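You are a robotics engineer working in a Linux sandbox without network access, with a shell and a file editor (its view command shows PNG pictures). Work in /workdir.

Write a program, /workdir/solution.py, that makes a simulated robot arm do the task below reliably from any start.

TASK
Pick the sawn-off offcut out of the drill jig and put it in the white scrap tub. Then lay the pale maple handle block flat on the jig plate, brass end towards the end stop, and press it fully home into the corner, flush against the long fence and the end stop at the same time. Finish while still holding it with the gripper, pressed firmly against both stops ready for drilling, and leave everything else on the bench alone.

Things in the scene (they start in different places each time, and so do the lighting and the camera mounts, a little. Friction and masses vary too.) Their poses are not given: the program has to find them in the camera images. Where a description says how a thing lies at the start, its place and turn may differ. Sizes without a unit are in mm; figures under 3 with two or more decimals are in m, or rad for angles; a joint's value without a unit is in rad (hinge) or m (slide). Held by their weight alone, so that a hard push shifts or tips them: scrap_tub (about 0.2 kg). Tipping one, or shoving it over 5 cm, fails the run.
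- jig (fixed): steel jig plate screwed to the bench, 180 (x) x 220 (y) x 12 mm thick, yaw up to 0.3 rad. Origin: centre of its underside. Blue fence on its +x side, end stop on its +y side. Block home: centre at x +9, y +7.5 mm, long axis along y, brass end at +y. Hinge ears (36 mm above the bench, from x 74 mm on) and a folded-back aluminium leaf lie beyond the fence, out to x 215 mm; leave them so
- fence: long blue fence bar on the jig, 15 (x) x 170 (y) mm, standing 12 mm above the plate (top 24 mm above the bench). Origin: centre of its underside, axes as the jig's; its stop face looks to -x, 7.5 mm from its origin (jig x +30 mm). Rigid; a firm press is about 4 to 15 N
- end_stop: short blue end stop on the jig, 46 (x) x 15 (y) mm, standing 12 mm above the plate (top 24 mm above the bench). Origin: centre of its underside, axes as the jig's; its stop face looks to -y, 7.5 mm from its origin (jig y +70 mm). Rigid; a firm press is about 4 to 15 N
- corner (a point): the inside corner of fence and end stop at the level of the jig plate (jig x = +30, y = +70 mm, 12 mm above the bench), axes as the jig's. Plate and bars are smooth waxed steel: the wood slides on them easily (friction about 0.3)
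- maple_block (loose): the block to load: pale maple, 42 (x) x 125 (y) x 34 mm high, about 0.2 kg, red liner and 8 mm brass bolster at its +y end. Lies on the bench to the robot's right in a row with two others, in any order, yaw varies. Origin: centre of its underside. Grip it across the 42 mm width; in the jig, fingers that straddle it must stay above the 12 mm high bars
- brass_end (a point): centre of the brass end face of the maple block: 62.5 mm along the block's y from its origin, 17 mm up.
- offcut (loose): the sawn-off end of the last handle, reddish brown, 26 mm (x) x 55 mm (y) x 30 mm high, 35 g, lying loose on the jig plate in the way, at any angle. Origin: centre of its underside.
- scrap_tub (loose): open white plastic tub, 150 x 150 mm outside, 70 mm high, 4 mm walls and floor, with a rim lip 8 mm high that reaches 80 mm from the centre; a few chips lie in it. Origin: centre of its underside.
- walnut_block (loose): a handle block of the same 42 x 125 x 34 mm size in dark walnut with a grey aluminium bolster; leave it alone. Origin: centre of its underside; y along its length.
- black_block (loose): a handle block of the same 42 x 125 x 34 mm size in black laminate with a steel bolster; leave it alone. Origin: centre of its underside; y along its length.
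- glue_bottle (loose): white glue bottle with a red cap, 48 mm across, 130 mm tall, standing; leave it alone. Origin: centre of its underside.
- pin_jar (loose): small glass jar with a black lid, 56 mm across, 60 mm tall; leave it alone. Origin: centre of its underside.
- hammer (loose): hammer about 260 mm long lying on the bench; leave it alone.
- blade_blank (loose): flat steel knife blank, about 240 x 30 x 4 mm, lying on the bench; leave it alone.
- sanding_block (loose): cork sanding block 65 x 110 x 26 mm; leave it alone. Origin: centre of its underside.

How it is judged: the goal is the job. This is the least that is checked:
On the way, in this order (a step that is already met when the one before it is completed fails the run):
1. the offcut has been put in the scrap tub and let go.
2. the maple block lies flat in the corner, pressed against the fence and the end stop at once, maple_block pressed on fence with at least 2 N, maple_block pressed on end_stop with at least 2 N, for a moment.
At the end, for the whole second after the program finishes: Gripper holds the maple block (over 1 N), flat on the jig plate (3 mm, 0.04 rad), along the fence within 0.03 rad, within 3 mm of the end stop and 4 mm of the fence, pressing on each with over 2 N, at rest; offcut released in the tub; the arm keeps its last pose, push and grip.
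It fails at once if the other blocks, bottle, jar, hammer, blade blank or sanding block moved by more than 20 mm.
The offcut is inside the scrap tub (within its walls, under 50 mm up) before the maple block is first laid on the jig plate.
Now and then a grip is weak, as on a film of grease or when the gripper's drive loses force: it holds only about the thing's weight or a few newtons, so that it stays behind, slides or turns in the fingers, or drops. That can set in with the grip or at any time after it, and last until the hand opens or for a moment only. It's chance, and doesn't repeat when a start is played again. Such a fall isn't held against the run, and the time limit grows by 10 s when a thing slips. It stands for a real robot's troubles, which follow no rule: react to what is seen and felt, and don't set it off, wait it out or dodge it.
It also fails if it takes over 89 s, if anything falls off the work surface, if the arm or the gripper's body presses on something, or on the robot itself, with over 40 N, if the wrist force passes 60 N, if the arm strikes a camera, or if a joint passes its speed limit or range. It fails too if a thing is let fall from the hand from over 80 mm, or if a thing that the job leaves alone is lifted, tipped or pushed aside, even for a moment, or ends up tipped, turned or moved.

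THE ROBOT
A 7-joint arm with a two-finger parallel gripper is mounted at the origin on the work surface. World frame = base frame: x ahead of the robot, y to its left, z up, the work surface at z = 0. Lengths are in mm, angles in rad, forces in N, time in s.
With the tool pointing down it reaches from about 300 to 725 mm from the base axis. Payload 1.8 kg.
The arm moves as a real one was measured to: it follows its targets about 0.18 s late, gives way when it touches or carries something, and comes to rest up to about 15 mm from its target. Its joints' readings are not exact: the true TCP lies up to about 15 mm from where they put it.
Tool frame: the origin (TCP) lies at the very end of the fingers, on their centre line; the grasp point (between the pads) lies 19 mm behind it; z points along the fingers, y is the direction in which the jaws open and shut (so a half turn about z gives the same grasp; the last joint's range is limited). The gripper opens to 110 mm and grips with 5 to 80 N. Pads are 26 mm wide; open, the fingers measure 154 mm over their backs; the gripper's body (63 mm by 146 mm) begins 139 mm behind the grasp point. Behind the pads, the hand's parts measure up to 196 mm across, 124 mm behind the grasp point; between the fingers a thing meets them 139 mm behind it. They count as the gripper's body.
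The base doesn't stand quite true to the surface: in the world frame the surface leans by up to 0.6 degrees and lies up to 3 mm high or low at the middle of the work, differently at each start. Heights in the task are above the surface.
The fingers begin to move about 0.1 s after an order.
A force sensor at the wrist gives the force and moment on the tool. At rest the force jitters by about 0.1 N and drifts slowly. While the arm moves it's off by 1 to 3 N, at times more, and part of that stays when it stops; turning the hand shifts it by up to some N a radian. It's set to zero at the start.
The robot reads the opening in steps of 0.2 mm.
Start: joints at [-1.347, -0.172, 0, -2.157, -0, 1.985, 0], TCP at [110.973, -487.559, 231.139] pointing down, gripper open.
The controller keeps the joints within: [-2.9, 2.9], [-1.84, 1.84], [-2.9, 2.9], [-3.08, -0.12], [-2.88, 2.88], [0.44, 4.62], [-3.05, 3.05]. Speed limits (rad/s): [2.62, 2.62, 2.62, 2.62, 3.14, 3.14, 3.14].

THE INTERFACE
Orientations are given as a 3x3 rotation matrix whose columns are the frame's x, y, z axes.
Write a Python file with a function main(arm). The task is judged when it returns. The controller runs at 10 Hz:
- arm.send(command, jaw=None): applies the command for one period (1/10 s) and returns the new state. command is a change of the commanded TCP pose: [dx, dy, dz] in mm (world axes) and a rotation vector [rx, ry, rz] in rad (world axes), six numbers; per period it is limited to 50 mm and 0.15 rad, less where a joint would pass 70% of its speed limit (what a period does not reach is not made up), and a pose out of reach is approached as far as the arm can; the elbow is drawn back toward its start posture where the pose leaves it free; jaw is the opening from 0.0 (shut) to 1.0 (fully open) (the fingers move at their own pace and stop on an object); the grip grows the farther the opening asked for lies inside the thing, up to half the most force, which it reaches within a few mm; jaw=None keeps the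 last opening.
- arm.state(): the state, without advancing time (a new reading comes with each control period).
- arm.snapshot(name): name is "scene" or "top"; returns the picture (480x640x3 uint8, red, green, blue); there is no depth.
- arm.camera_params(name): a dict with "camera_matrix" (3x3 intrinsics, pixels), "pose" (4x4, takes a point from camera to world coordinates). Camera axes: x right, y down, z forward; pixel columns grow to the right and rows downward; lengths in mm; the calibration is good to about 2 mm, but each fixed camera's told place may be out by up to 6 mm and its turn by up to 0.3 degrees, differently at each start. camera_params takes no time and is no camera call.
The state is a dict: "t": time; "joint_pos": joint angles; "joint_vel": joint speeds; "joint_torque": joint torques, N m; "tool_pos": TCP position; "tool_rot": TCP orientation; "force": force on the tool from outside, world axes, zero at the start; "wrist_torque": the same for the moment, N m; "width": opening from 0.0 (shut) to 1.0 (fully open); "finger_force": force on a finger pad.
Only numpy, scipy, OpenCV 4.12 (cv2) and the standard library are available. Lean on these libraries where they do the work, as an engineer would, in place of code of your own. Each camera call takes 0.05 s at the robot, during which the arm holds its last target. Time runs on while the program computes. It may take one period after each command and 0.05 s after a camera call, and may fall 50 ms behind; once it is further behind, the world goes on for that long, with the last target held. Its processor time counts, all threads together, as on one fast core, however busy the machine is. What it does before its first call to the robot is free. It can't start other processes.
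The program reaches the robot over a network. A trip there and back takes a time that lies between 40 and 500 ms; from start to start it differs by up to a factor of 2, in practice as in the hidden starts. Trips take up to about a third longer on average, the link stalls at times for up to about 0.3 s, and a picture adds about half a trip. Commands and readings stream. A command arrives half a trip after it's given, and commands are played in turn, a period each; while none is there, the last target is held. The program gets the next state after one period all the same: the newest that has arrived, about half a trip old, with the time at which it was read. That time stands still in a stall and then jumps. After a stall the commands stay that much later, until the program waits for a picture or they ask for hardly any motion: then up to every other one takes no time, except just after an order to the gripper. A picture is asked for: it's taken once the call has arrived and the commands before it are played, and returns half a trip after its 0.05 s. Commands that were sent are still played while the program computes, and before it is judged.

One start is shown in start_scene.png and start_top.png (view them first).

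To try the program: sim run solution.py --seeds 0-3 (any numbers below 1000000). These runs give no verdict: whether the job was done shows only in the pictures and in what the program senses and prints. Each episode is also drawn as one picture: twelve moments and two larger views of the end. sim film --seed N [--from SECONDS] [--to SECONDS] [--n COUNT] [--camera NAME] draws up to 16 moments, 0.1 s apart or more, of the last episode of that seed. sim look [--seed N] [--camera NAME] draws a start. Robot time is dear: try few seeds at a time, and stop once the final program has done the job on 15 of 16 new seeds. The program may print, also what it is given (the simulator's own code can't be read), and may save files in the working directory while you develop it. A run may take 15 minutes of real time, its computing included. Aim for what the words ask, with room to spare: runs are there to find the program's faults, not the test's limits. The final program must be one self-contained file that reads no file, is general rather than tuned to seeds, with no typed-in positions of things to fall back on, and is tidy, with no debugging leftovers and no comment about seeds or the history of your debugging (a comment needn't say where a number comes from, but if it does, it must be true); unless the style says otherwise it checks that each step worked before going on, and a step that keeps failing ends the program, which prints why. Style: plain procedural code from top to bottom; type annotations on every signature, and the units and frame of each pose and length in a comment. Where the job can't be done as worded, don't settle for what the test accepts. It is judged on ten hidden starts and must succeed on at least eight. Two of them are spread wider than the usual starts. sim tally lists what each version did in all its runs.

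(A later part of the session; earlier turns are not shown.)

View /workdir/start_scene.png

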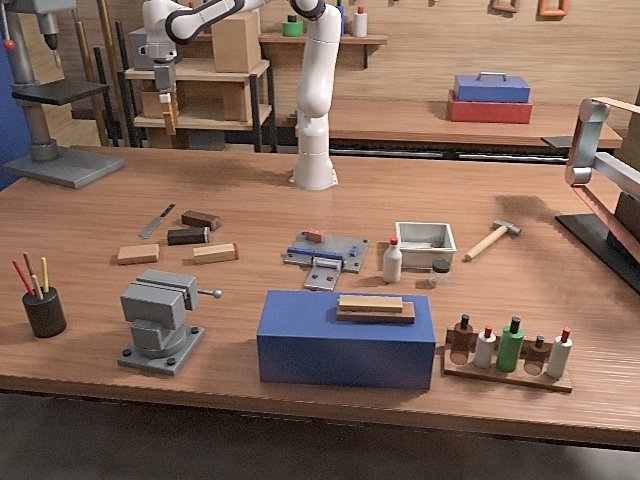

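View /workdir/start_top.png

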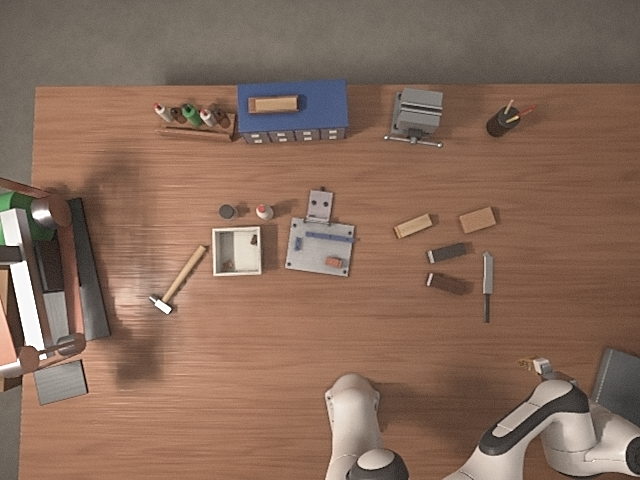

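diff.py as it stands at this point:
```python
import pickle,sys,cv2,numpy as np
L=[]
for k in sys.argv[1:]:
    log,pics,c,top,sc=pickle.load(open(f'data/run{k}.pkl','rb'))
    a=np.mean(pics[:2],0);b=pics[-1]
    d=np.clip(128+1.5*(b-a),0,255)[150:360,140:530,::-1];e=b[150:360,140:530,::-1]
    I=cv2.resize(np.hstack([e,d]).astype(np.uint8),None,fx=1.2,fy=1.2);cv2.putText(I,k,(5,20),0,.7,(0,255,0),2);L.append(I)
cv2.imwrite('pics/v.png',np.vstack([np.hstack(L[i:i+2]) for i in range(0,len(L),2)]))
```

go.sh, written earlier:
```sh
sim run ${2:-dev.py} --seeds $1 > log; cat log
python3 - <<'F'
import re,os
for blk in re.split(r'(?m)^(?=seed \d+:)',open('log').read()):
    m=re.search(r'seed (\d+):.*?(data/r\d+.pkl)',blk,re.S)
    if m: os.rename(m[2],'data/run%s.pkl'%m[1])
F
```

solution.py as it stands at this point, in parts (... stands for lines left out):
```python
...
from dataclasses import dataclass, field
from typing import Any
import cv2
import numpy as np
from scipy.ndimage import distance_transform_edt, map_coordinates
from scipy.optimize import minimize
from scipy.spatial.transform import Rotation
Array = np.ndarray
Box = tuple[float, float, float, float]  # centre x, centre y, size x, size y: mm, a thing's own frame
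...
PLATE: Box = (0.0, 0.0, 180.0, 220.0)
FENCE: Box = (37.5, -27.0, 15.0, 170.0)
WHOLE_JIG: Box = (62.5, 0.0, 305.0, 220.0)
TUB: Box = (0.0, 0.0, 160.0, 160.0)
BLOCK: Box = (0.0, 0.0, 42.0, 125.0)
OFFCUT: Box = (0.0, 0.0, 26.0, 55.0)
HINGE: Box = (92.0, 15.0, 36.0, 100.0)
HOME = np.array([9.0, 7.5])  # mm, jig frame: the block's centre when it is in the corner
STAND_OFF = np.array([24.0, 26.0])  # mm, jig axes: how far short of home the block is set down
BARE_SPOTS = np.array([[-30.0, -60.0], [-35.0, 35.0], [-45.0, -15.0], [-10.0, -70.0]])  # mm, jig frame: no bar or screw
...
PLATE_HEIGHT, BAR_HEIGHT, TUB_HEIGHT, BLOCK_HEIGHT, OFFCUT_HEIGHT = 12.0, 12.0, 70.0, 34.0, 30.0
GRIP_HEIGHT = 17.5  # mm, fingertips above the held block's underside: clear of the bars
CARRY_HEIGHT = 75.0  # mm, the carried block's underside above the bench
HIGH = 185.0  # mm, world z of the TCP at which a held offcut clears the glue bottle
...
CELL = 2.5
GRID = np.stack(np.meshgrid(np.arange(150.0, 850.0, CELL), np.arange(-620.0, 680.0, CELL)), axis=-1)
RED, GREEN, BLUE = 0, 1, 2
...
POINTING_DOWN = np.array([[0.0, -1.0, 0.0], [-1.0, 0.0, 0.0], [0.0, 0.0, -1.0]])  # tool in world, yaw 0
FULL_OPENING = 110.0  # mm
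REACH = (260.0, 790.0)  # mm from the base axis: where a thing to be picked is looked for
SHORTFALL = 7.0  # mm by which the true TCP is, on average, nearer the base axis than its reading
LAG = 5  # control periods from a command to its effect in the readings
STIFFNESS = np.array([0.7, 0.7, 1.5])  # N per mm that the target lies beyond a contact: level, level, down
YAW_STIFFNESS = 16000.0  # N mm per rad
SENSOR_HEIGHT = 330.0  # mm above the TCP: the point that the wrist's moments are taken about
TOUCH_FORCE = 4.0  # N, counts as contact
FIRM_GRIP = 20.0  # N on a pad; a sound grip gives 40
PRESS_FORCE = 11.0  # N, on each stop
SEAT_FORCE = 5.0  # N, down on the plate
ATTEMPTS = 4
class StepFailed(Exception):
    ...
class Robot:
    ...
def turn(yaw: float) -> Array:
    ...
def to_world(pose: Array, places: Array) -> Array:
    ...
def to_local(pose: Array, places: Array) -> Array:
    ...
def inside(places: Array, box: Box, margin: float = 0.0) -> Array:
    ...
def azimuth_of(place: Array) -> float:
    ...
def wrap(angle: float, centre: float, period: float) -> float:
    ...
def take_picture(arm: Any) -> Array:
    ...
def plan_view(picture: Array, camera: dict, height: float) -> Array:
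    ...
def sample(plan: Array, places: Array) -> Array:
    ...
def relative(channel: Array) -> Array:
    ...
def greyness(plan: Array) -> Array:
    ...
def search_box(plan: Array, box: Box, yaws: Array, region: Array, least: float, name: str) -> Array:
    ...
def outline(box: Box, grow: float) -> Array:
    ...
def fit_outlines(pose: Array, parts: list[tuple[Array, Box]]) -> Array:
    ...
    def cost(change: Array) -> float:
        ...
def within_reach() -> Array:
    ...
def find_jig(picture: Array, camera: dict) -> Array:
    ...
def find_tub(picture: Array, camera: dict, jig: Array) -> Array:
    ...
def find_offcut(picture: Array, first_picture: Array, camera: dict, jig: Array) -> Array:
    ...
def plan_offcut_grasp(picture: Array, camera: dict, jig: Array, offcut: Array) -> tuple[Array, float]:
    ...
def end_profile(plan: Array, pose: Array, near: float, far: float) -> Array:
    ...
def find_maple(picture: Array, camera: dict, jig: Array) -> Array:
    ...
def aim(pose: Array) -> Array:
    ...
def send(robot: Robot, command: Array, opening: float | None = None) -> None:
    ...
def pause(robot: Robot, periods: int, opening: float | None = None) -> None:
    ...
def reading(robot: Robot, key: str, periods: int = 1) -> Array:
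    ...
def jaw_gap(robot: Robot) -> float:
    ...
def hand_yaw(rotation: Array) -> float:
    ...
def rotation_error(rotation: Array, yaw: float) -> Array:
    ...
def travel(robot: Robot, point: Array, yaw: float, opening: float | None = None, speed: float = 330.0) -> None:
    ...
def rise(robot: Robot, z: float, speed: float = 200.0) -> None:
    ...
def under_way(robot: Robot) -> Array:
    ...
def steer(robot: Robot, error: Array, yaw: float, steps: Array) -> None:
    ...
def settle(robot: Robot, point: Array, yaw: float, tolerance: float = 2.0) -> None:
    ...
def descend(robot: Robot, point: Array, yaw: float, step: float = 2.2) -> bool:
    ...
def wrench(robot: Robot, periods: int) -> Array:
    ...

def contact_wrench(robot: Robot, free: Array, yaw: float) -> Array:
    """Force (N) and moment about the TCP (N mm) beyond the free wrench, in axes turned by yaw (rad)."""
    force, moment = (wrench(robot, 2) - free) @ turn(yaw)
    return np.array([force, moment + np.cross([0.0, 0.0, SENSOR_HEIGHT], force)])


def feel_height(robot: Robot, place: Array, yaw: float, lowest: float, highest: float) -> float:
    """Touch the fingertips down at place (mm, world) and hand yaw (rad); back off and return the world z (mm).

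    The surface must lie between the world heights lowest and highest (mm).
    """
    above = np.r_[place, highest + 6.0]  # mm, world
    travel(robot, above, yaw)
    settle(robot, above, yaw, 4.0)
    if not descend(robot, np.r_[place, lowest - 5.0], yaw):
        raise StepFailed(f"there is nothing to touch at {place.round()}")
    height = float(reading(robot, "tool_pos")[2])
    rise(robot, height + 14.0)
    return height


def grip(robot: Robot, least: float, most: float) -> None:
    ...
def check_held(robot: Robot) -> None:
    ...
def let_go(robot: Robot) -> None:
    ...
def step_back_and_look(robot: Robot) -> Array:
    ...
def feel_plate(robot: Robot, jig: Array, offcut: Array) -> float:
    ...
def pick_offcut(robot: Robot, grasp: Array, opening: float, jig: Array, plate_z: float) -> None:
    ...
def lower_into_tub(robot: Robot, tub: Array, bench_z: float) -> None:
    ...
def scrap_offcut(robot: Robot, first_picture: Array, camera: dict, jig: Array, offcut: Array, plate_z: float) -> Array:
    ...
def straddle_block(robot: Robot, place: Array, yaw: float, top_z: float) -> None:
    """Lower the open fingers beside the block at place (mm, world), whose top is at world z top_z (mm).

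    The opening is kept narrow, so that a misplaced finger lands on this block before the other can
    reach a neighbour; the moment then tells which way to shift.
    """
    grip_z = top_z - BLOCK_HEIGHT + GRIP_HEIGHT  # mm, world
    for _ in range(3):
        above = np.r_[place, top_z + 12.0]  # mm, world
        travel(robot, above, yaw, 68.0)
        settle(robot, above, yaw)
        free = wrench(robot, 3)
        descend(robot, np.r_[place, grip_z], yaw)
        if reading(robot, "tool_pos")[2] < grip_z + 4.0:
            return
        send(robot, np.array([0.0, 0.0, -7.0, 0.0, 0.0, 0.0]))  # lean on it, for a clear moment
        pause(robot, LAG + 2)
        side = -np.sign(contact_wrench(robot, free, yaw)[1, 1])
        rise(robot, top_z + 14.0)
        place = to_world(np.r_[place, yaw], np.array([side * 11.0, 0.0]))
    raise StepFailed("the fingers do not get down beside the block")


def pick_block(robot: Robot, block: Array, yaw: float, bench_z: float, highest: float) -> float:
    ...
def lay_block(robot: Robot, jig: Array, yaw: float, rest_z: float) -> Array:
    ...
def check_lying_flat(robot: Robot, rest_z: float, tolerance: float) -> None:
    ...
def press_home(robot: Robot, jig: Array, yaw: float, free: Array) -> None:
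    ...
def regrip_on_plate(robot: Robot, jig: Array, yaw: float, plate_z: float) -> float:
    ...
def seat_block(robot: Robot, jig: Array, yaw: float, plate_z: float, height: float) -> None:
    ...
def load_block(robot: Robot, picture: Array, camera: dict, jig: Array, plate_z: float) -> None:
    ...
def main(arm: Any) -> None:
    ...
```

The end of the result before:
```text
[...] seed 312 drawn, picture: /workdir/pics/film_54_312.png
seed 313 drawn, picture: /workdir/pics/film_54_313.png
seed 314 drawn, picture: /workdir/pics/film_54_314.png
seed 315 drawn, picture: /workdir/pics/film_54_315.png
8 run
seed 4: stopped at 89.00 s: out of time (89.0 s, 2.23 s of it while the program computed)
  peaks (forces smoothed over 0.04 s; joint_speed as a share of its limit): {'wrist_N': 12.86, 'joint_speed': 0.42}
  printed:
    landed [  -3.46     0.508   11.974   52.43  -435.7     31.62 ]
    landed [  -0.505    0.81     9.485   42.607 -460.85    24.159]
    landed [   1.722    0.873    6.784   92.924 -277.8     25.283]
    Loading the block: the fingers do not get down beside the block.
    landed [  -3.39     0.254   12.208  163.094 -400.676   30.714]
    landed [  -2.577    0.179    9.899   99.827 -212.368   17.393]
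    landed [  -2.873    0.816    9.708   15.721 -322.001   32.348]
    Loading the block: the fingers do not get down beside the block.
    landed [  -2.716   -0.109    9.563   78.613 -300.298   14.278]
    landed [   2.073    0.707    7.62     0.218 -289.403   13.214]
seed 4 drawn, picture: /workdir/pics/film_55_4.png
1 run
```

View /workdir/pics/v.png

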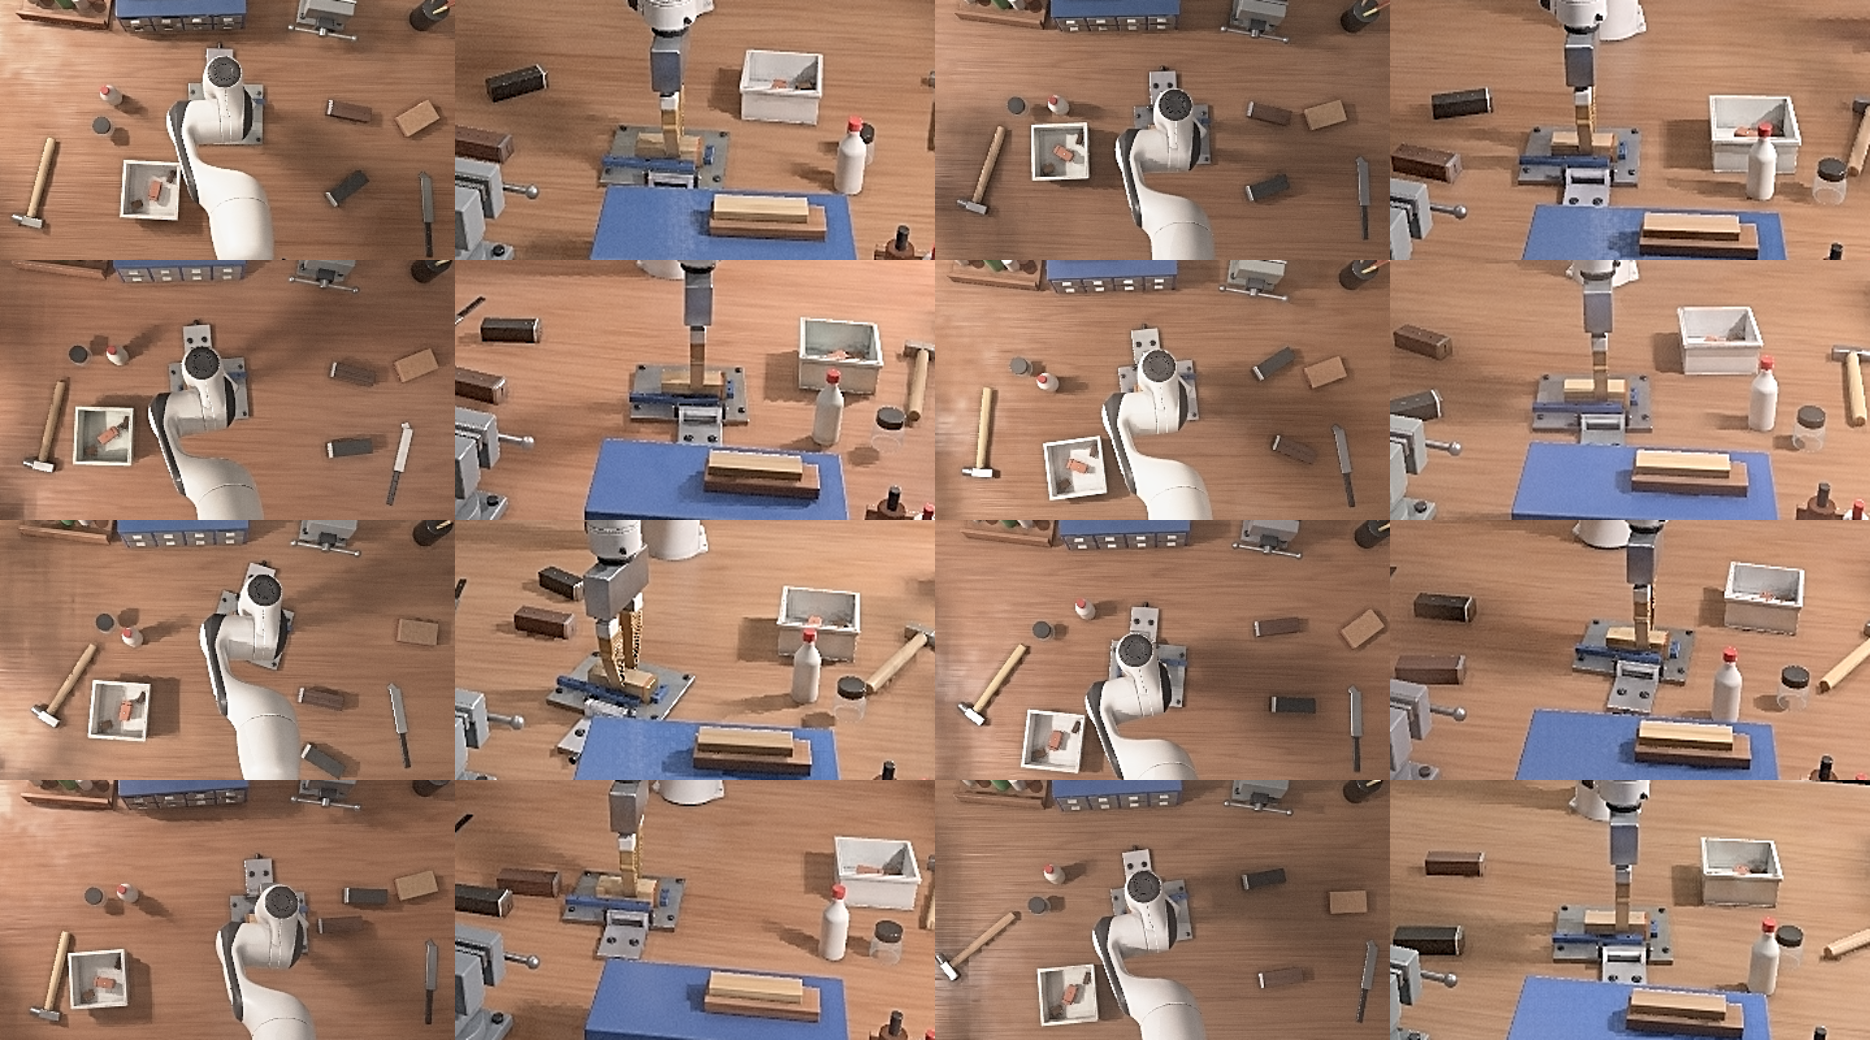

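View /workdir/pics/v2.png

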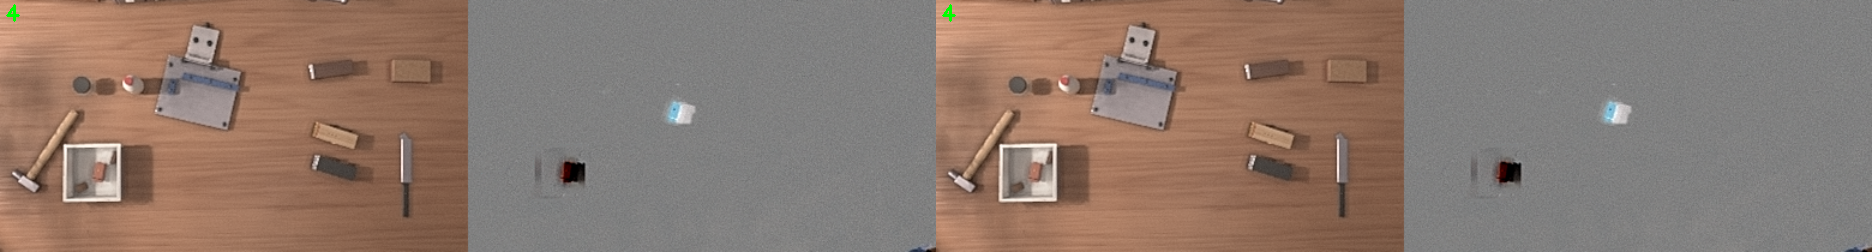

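```bash
cd /workdir; python3 - <<'E'
import cv2,numpy as np
I=cv2.imread('pics/film_55_4.png')
T=[I[r*225:(r+1)*225,c*300:(c+1)*300][70:140,40:150] for r in range(3) for c in range(4)]
cv2.imwrite('pics/v.png',np.vstack([np.hstack([cv2.resize(t,None,fx=4,fy=4,interpolation=cv2.INTER_CUBIC) for t in T[i:i+4]]) for i in (0,4,8)]))
import pickle
for k in range(300,308):
    log=pickle.load(open(f'data/run{k}.pkl','rb'))[0]
    i=next(i for i,(c,j,s) in enumerate(log) if s['t']>26 and s['force'][2]>4 and abs(s['width']*110-24)<1)
    print(k,[(round(s['force'][2]),round(s['width']*110)) for c,j,s in log[i+4:i+16]])
E
```

View /workdir/pics/v.png

```text
300 [(5, 24), (5, 24), (5, 24), (4, 24), (0, 24), (-1, 24), (-1, 24), (0, 41), (1, 64), (0, 68), (0, 68), (0, 68)]
301 [(5, 24), (2, 24), (0, 24), (0, 24), (0, 29), (1, 55), (0, 67), (0, 68), (0, 68), (0, 68), (0, 68), (0, 68)]
302 [(6, 24), (6, 24), (6, 24), (2, 24), (0, 24), (0, 24), (0, 29), (0, 47), (0, 67), (0, 68), (-1, 68), (0, 68)]
303 [(7, 24), (7, 24), (7, 24), (7, 24), (5, 24), (1, 24), (0, 24), (0, 24), (2, 44), (0, 65), (0, 68), (0, 68)]
304 [(5, 24), (5, 24), (1, 24), (-1, 24), (-1, 24), (0, 31), (0, 59), (0, 67), (0, 68), (0, 68), (0, 68), (0, 68)]
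305 [(9, 24), (9, 24), (9, 24), (9, 24), (5, 24), (1, 24), (0, 24), (0, 25), (0, 50), (0, 66), (0, 68), (0, 68)]
306 [(5, 24), (5, 24), (2, 24), (0, 24), (0, 24), (-1, 24), (0, 53), (0, 66), (0, 68), (0, 68), (0, 68), (0, 68)]
307 [(5, 24), (5, 24), (5, 24), (2, 24), (-1, 24), (-1, 24), (-1, 26), (0, 59), (0, 67), (0, 68), (0, 68), (0, 68)]
```

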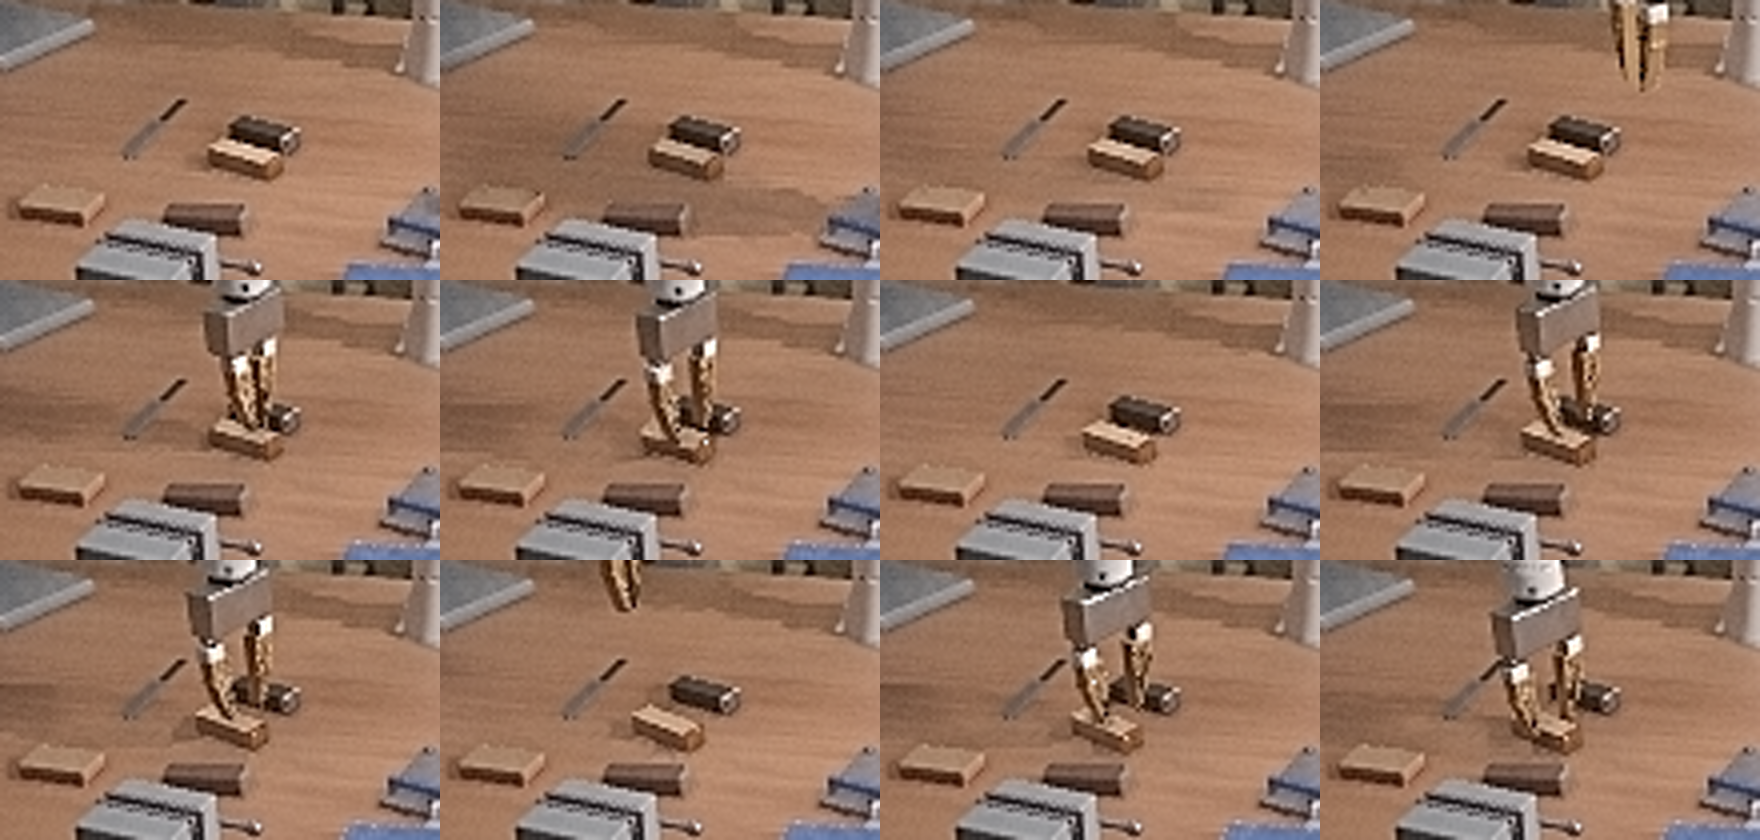

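```bash
cd /workdir; python3 - <<'E'
s=open('solution.py').read()
def rep(a,b):
    global s
    assert a in s,a
    s=s.replace(a,b)
rep("def feel_height(",'''def lift_off(robot: Robot) -> None:
    """Rise from a touch and wait until the fingertips are clear, so that the next move drags nothing."""
    touch_z = reading(robot, "tool_pos")[2]  # mm, world
    rise(robot, touch_z + 18.0)
    for _ in range(20):
        if reading(robot, "tool_pos")[2] > touch_z + 3.0:
            return
        send(robot, np.array([0.0, 0.0, 0.7, 0.0, 0.0, 0.0]))
    raise StepFailed("the fingers do not come clear")


def feel_height(''')
rep("    rise(robot, height + 14.0)\n","    lift_off(robot)\n")
rep("        rise(robot, top_z + 14.0)\n","        lift_off(robot)\n")
rep("top_z + 12.0]","top_z + 16.0]")
rep("side * 11.0","side * 14.0")
open('solution.py','w').write(s)
E
bash go.sh 4 dev_b.py | grep -v "data/\|printed\|drawn"; bash go.sh 312 | grep -v "data/\|printed\|drawn"; python3 diff.py 4 312; python3 - <<'E'
import pickle
log=pickle.load(open('data/run312.pkl','rb'))[0]
for i,(c,j,s) in enumerate(log):
    if j==0 and log[i-1][1]!=0 and s['t']>8: print([(round(s['width']*110,1),round(s['finger_force'])) for c,j,s in log[i:i+14]])
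E
```

View /workdir/pics/v.png

```text
seed 4: ran (74.98 s, 2.83 s of it while the program computed)
  peaks (forces smoothed over 0.04 s; joint_speed as a share of its limit): {'wrist_N': 18.73, 'joint_speed': 0.42}
    landed [  -3.069    0.517   10.137    5.221 -391.592   19.806]
    landed [   1.402    0.688    7.527  120.387 -272.223   30.818]
    The offcut is in the tub and the maple block is pressed home.
    END t 64.4667 F [-13.4  -6.9   4.3] [-13.3  -6.7   4.4] pad 40 drift [-0.     0.007  0.001]
    TRUE [-1.365  0.282] -0.002
    tub moved [ 0.04 -0.01 -0.  ]
1 run
seed 312: ran (65.4 s, 2.86 s of it while the program computed)
  peaks (forces smoothed over 0.04 s; joint_speed as a share of its limit): {'wrist_N': 17.99, 'joint_speed': 0.42}
    The offcut is in the tub and the maple block is pressed home.
    END t 55.3833 F [-14.   -6.8   4.3] [-13.8  -6.7   4.4] pad 40 drift [0.004 0.023 0.004]
    TRUE [-2.008  1.32 ] -0.006
    tub moved [-0.02 -0.05  0.  ]
1 run
[(67.9, 0), (67.9, 0), (66.4, 0), (39.0, 0), (23.5, 40), (23.5, 40), (23.5, 40), (23.5, 40), (23.5, 40), (23.5, 40), (23.5, 40), (23.5, 40), (23.5, 40), (23.5, 40)]
[(67.9, 0), (67.9, 0), (63.3, 0), (39.6, 40), (39.6, 40), (39.6, 40), (39.6, 40), (39.6, 40), (39.6, 40), (39.6, 40), (39.6, 40), (39.6, 40), (39.6, 40), (39.6, 40)]
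```

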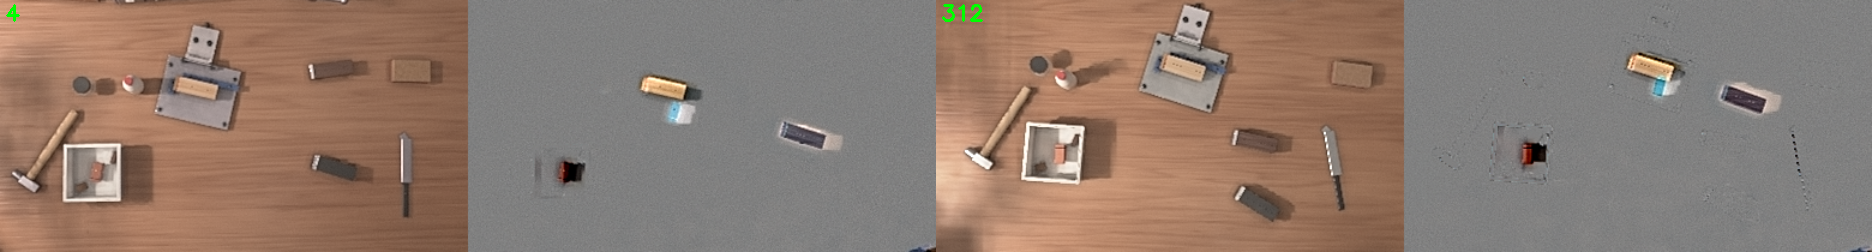

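```bash
cd /workdir; python3 - <<'E'
import pickle
log=pickle.load(open('data/run301.pkl','rb'))[0]
print([(round(s['t'],1),None if j is None else round(j*110),round(s['width']*110,1),round(s['finger_force'],1)) for c,j,s in log if 13.2<s['t']<16.5])
E
```

View /workdir/pics/film_54_312.png

```text
[(13.3, None, 67.9, 0.0), (13.4, 0, 67.9, 0.0), (13.5, 0, 67.9, 0.0), (13.6, 0, 53.8, 0.0), (13.7, 0, 23.5, 40.0), (13.8, None, 23.5, 40.0), (13.9, None, 23.9, 16.4), (14.0, 44, 25.4, 3.2), (14.1, 44, 25.6, 3.1), (14.2, 44, 35.7, 0.0), (14.3, 44, 42.9, 0.0), (14.4, 44, 43.7, 0.0), (14.5, 44, 43.9, 0.0), (14.6, 0, 43.9, 0.0), (14.7, 0, 43.9, 0.0), (14.8, 0, 27.0, 0.0), (14.9, 0, 22.5, 40.0), (15.0, None, 22.5, 40.0), (15.1, None, 22.5, 40.0), (15.2, None, 22.5, 40.0), (15.3, None, 22.5, 40.0), (15.4, None, 22.5, 40.0), (15.5, None, 22.5, 40.0), (15.6, None, 22.5, 40.0), (15.7, None, 22.5, 40.0), (15.8, None, 22.5, 40.0), (15.9, None, 22.5, 40.0), (16.0, None, 22.5, 40.0), (16.1, None, 22.5, 40.0), (16.2, None, 22.5, 40.0), (16.3, None, 22.5, 40.0), (16.4, None, 22.5, 40.0), (16.5, None, 22.5, 40.0)]
```

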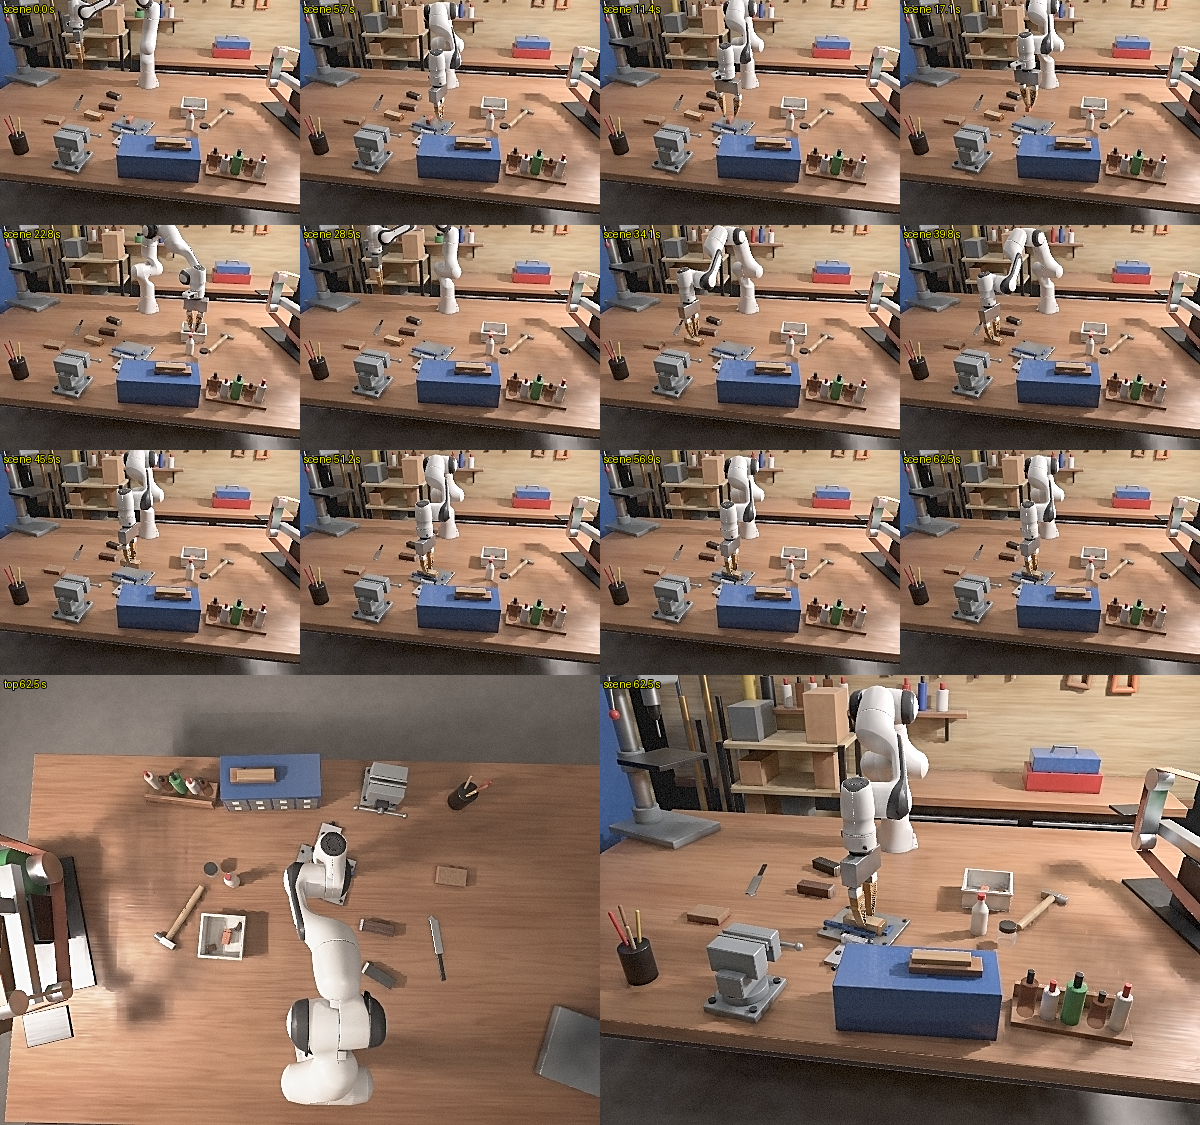

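```bash
cd /workdir; sim run solution.py --seeds 400-407 > log2; grep -v "printed\|drawn" log2; bash go.sh 408-415 | grep -v "data/\|printed\|drawn"; python3 diff.py 408 409 410 411 412 413 414 415; python3 - <<'E'
import re,cv2,numpy as np
L=[cv2.imread(f) for f in re.findall(r'picture: (\S+)',open('/workdir/log2').read())]
L=[np.hstack([cv2.resize(I[790:990,130:480],None,fx=1.3,fy=1.3),cv2.resize(I[830:980,760:1060],(480,260),interpolation=cv2.INTER_CUBIC)]) for I in L]
cv2.imwrite('/workdir/pics/v2.png',np.vstack([np.hstack(L[i:i+2]) for i in range(0,8,2)]))
E
grep -n "DBG\|seed" solution.py; awk 'length>120' solution.py; sim tally
```

View /workdir/pics/v2.png

View /workdir/pics/v.png

```text
seed 400: ran (53.29 s, 1.58 s of it while the program computed)
  peaks (forces smoothed over 0.04 s; joint_speed as a share of its limit): {'wrist_N': 15.44, 'joint_speed': 0.35}
    The offcut is in the tub and the maple block is pressed home.
seed 401: ran (56.09 s, 1.57 s of it while the program computed)
  peaks (forces smoothed over 0.04 s; joint_speed as a share of its limit): {'wrist_N': 15.31, 'joint_speed': 0.43}
    The offcut is in the tub and the maple block is pressed home.
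seed 402: ran (54.76 s, 1.58 s of it while the program computed)
  peaks (forces smoothed over 0.04 s; joint_speed as a share of its limit): {'wrist_N': 19.08, 'joint_speed': 0.36}
    The offcut is in the tub and the maple block is pressed home.
seed 403: ran (54.87 s, 1.6 s of it while the program computed)
  peaks (forces smoothed over 0.04 s; joint_speed as a share of its limit): {'wrist_N': 15.79, 'joint_speed': 0.38}
    The offcut is in the tub and the maple block is pressed home.
seed 404: ran (55.44 s, 1.53 s of it while the program computed)
  peaks (forces smoothed over 0.04 s; joint_speed as a share of its limit): {'wrist_N': 14.83, 'joint_speed': 0.49}
    The offcut is in the tub and the maple block is pressed home.
seed 405: ran (54.33 s, 1.6 s of it while the program computed)
  peaks (forces smoothed over 0.04 s; joint_speed as a share of its limit): {'wrist_N': 15.43, 'joint_speed': 0.42}
    The grip is weak; taking it again.
    The offcut is in the tub and the maple block is pressed home.
seed 406: ran (56.08 s, 1.59 s of it while the program computed)
  peaks (forces smoothed over 0.04 s; joint_speed as a share of its limit): {'wrist_N': 14.22, 'joint_speed': 0.39}
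    The offcut is in the tub and the maple block is pressed home.
seed 407: ran (55.28 s, 1.55 s of it while the program computed)
  peaks (forces smoothed over 0.04 s; joint_speed as a share of its limit): {'wrist_N': 17.72, 'joint_speed': 0.46}
    The offcut is in the tub and the maple block is pressed home.
8 run
seed 408: ran (60.55 s, 2.91 s of it while the program computed)
  peaks (forces smoothed over 0.04 s; joint_speed as a share of its limit): {'wrist_N': 14.49, 'joint_speed': 0.5}
    The offcut is in the tub and the maple block is pressed home.
    END t 50.7333 F [-12.2  -7.4   3.5] [-12.   -7.2   3.7] pad 40 drift [0.004 0.009 0.003]
    TRUE [-1.779  0.509] -0.003
    tub moved [ 0.04  0.02 -0.  ]
seed 409: ran (61.69 s, 2.91 s of it while the program computed)
  peaks (forces smoothed over 0.04 s; joint_speed as a share of its limit): {'wrist_N': 15.25, 'joint_speed': 0.42}
    The offcut is in the tub and the maple block is pressed home.
    END t 51.725 F [ -7.1 -12.8   3.9] [ -7.  -12.6   4.2] pad 40 drift [-0.003 -0.011 -0.002]
    TRUE [-1.295 -0.126] -0.01
    tub moved [ 0.06 -0.01 -0.  ]
seed 410: ran (65.8 s, 2.87 s of it while the program computed)
  peaks (forces smoothed over 0.04 s; joint_speed as a share of its limit): {'wrist_N': 15.46, 'joint_speed': 0.31}
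    The grip is weak; taking it again.
    The offcut is in the tub and the maple block is pressed home.
    END t 56.2167 F [-9.8 -9.6  4.7] [-9.6 -9.4  4.9] pad 40 drift [ 0.005 -0.001  0.004]
    TRUE [-1.359  0.064] -0.009
    tub moved [-0.01 -0.06  0.  ]
seed 411: ran (78.63 s, 3.35 s of it while the program computed)
  peaks (forces smoothed over 0.04 s; joint_speed as a share of its limit): {'wrist_N': 14.51, 'joint_speed': 0.35}
    Moving the offcut: it slipped out of the fingers.
    The offcut is in the tub and the maple block is pressed home.
    END t 68.175 F [ -9.1 -11.3   3.1] [ -8.9 -11.1   3.4] pad 40 drift [-0.001 -0.007 -0.005]
    TRUE [-1.05  -0.184] -0.001
    tub moved [-0.1  -0.08 -0.  ]
seed 412: ran (66.68 s, 2.92 s of it while the program computed)
  peaks (forces smoothed over 0.04 s; joint_speed as a share of its limit): {'wrist_N': 18.77, 'joint_speed': 0.33}
    The offcut is in the tub and the maple block is pressed home.
    END t 56.6167 F [-13.7  -8.8   4. ] [-13.6  -8.6   4.2] pad 40 drift [0.003 0.002 0.009]
    TRUE [-1.74  -0.342] -0.0
    tub moved [ 0.03 -0.04 -0.  ]
seed 413: ran (60.23 s, 2.82 s of it while the program computed)
  peaks (forces smoothed over 0.04 s; joint_speed as a share of its limit): {'wrist_N': 15.17, 'joint_speed': 0.34}
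    The offcut is in the tub and the maple block is pressed home.
    END t 50.3833 F [-11.7  -8.5   5. ] [-11.6  -8.3   5.3] pad 40 drift [-0.002  0.002 -0.006]
    TRUE [-1.719  0.512] -0.004
    tub moved [-0.08 -0.11 -0.  ]
seed 414: ran (62.78 s, 2.87 s of it while the program computed)
  peaks (forces smoothed over 0.04 s; joint_speed as a share of its limit): {'wrist_N': 14.82, 'joint_speed': 0.35}
    The offcut is in the tub and the maple block is pressed home.
    END t 53.3333 F [-10.  -10.2   3. ] [ -9.8 -10.    3.3] pad 40 drift [-0.002 -0.009 -0.   ]
    TRUE [-1.139  0.87 ] 0.007
    tub moved [0.02 0.01 0.  ]
seed 415: ran (67.08 s, 2.91 s of it while the program computed)
  peaks (forces smoothed over 0.04 s; joint_speed as a share of its limit): {'wrist_N': 18.53, 'joint_speed': 0.29}
    The offcut is in the tub and the maple block is pressed home.
    END t 56.1 F [-11.6 -10.3   4.4] [-11.5 -10.2   4.5] pad 40 drift [-0.004  0.004 -0.004]
    TRUE [-1.725  0.167] -0.004
    tub moved [-0.02  0.02  0.  ]
8 run
versions 1-3: 9 runs
version 4, dev.py: 8 runs, on seeds 1-4; peak wrist force 12 N, highest fall 8 mm, largest shift of a thing to be left alone 0 mm
version 5, dev.py: 12 runs, on seeds 0-11; peak wrist force 20 N, highest fall 8 mm, largest shift of a thing to be left alone 0 mm
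version 6, dev_a.py: 3 runs, on seeds 12-14; peak wrist force 15 N, highest fall 130 mm, largest shift of a thing to be left alone 2 mm
version 7, dev_b.py: 1 runs, on seeds 15; peak wrist force 11 N, highest fall 6 mm, largest shift of a thing to be left alone 46 mm
version 8, dev_c.py: 1 runs, on seeds 16; peak wrist force 16 N, highest fall 22 mm, largest shift of a thing to be left alone 0 mm
version 9, dev_a.py: 2 runs, on seeds 13,17; peak wrist force 19 N, highest fall 118 mm, largest shift of a thing to be left alone 0 mm
version 10, dev_b.py: 1 runs, on seeds 15; peak wrist force 20 N, highest fall 4 mm, largest shift of a thing to be left alone 0 mm
version 11, dev_c.py: 1 runs, on seeds 11; peak wrist force 19 N, highest fall 8 mm, largest shift of a thing to be left alone 0 mm
version 12, dev.py: 17 runs, on seeds 300-307,312,408-415; peak wrist force 19 N, highest fall 9 mm, largest shift of a thing to be left alone 0 mm
version 13, solution.py: 8 runs, on seeds 308-315; peak wrist force 19 N, highest fall 8 mm, largest shift of a thing to be left alone 0 mm
version 14, dev_b.py: 2 runs, on seeds 4; peak wrist force 19 N, highest fall 9 mm, largest shift of a thing to be left alone 0 mm
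version 15, solution.py as it stands: 8 runs, on seeds 400-407; peak wrist force 19 N, highest fall 8 mm, largest shift of a thing to be left alone 0 mm
```

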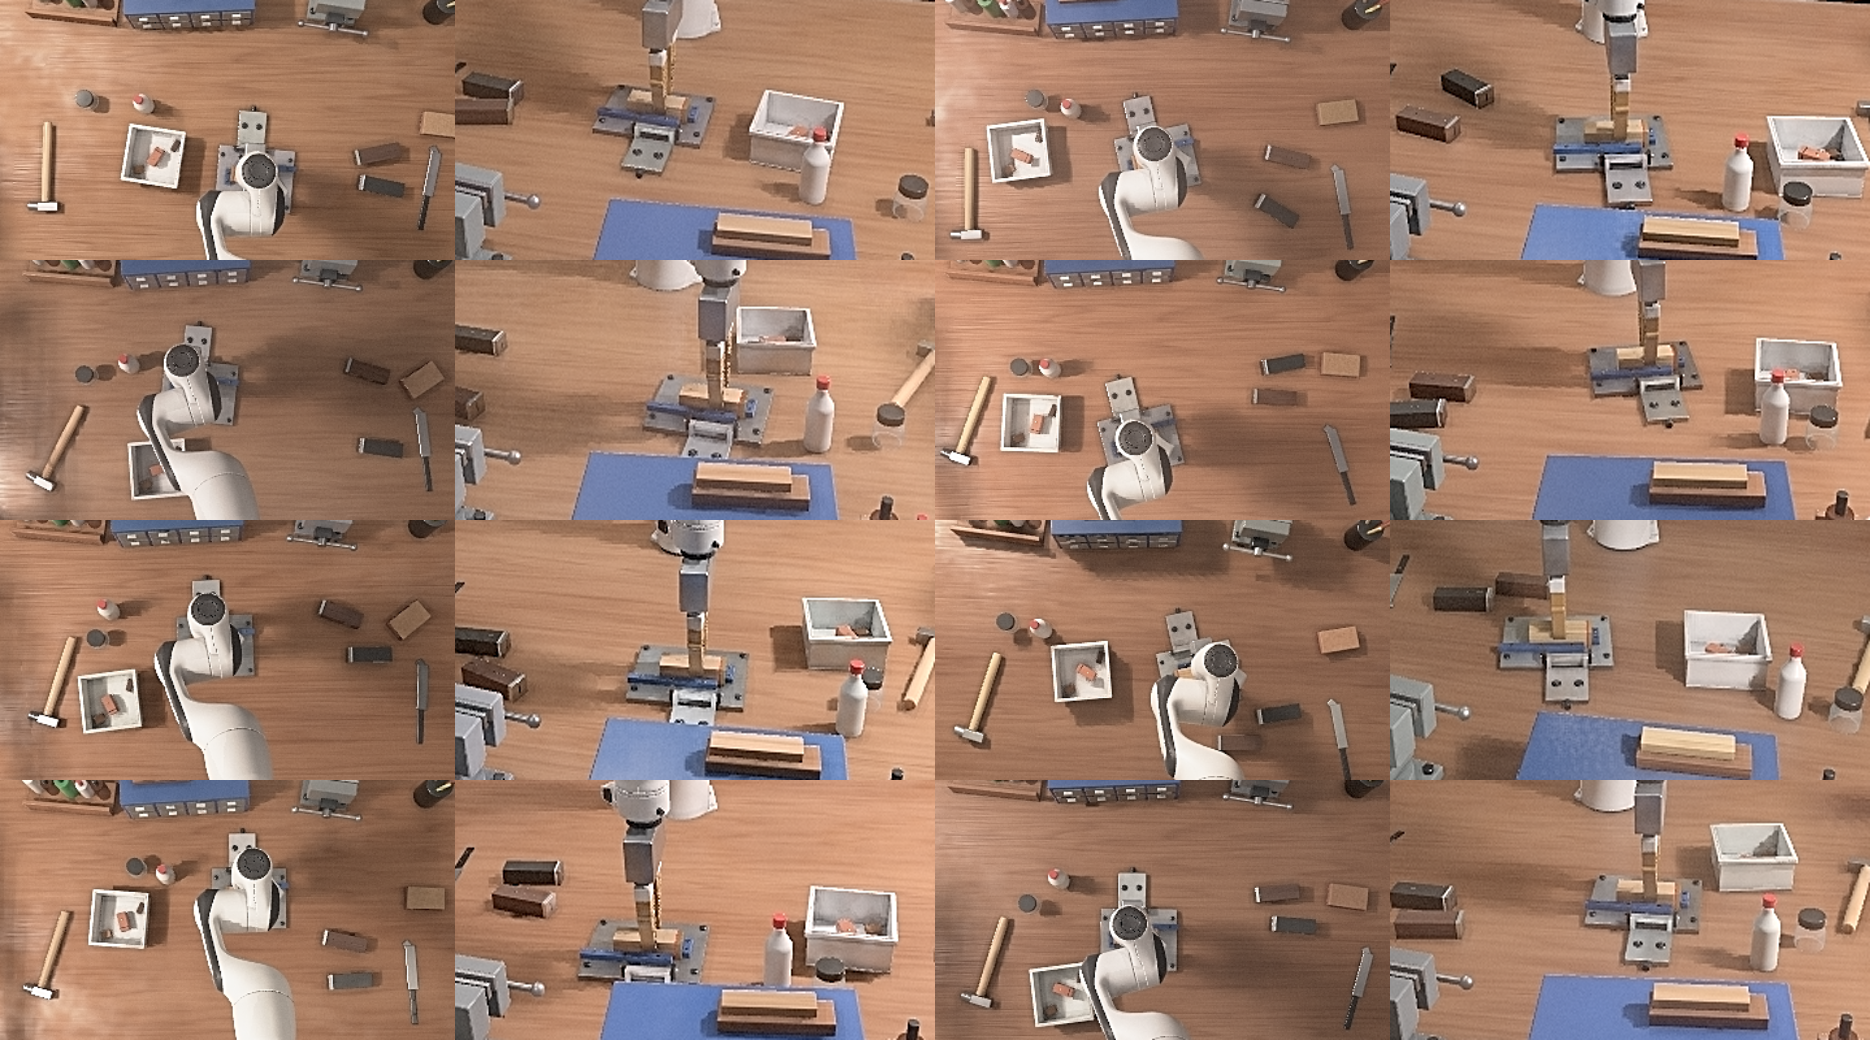

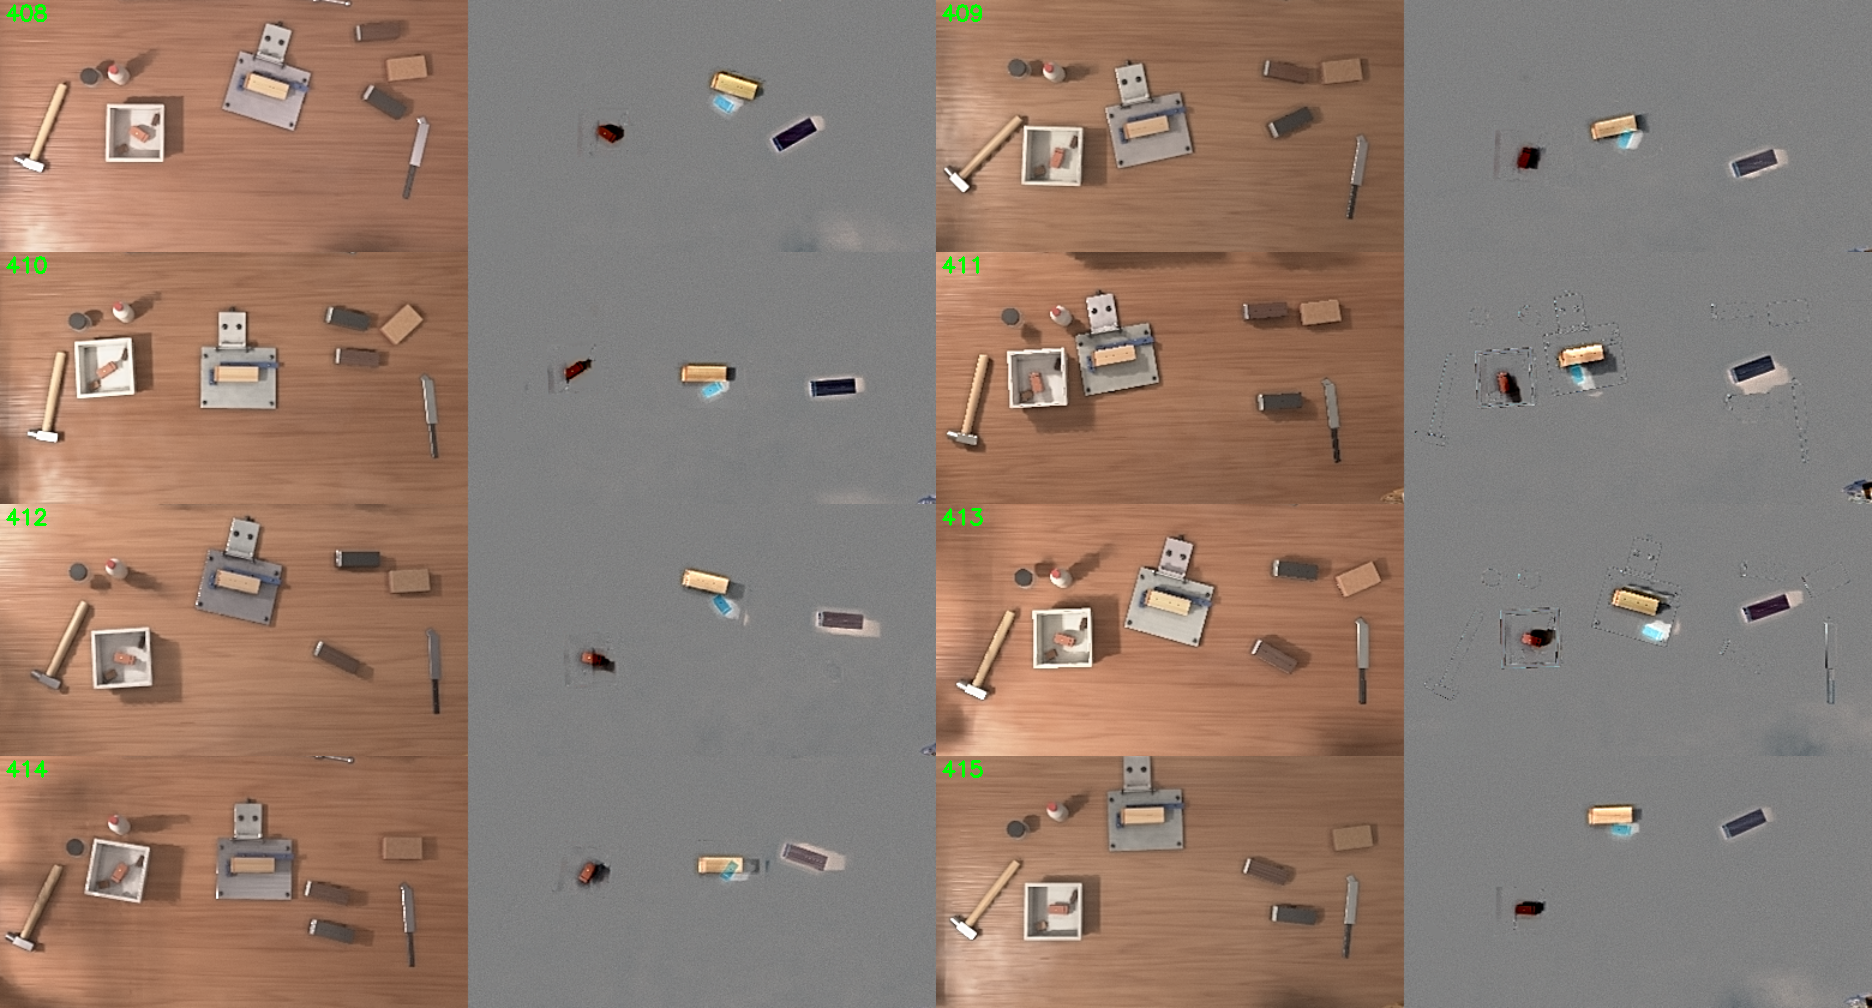

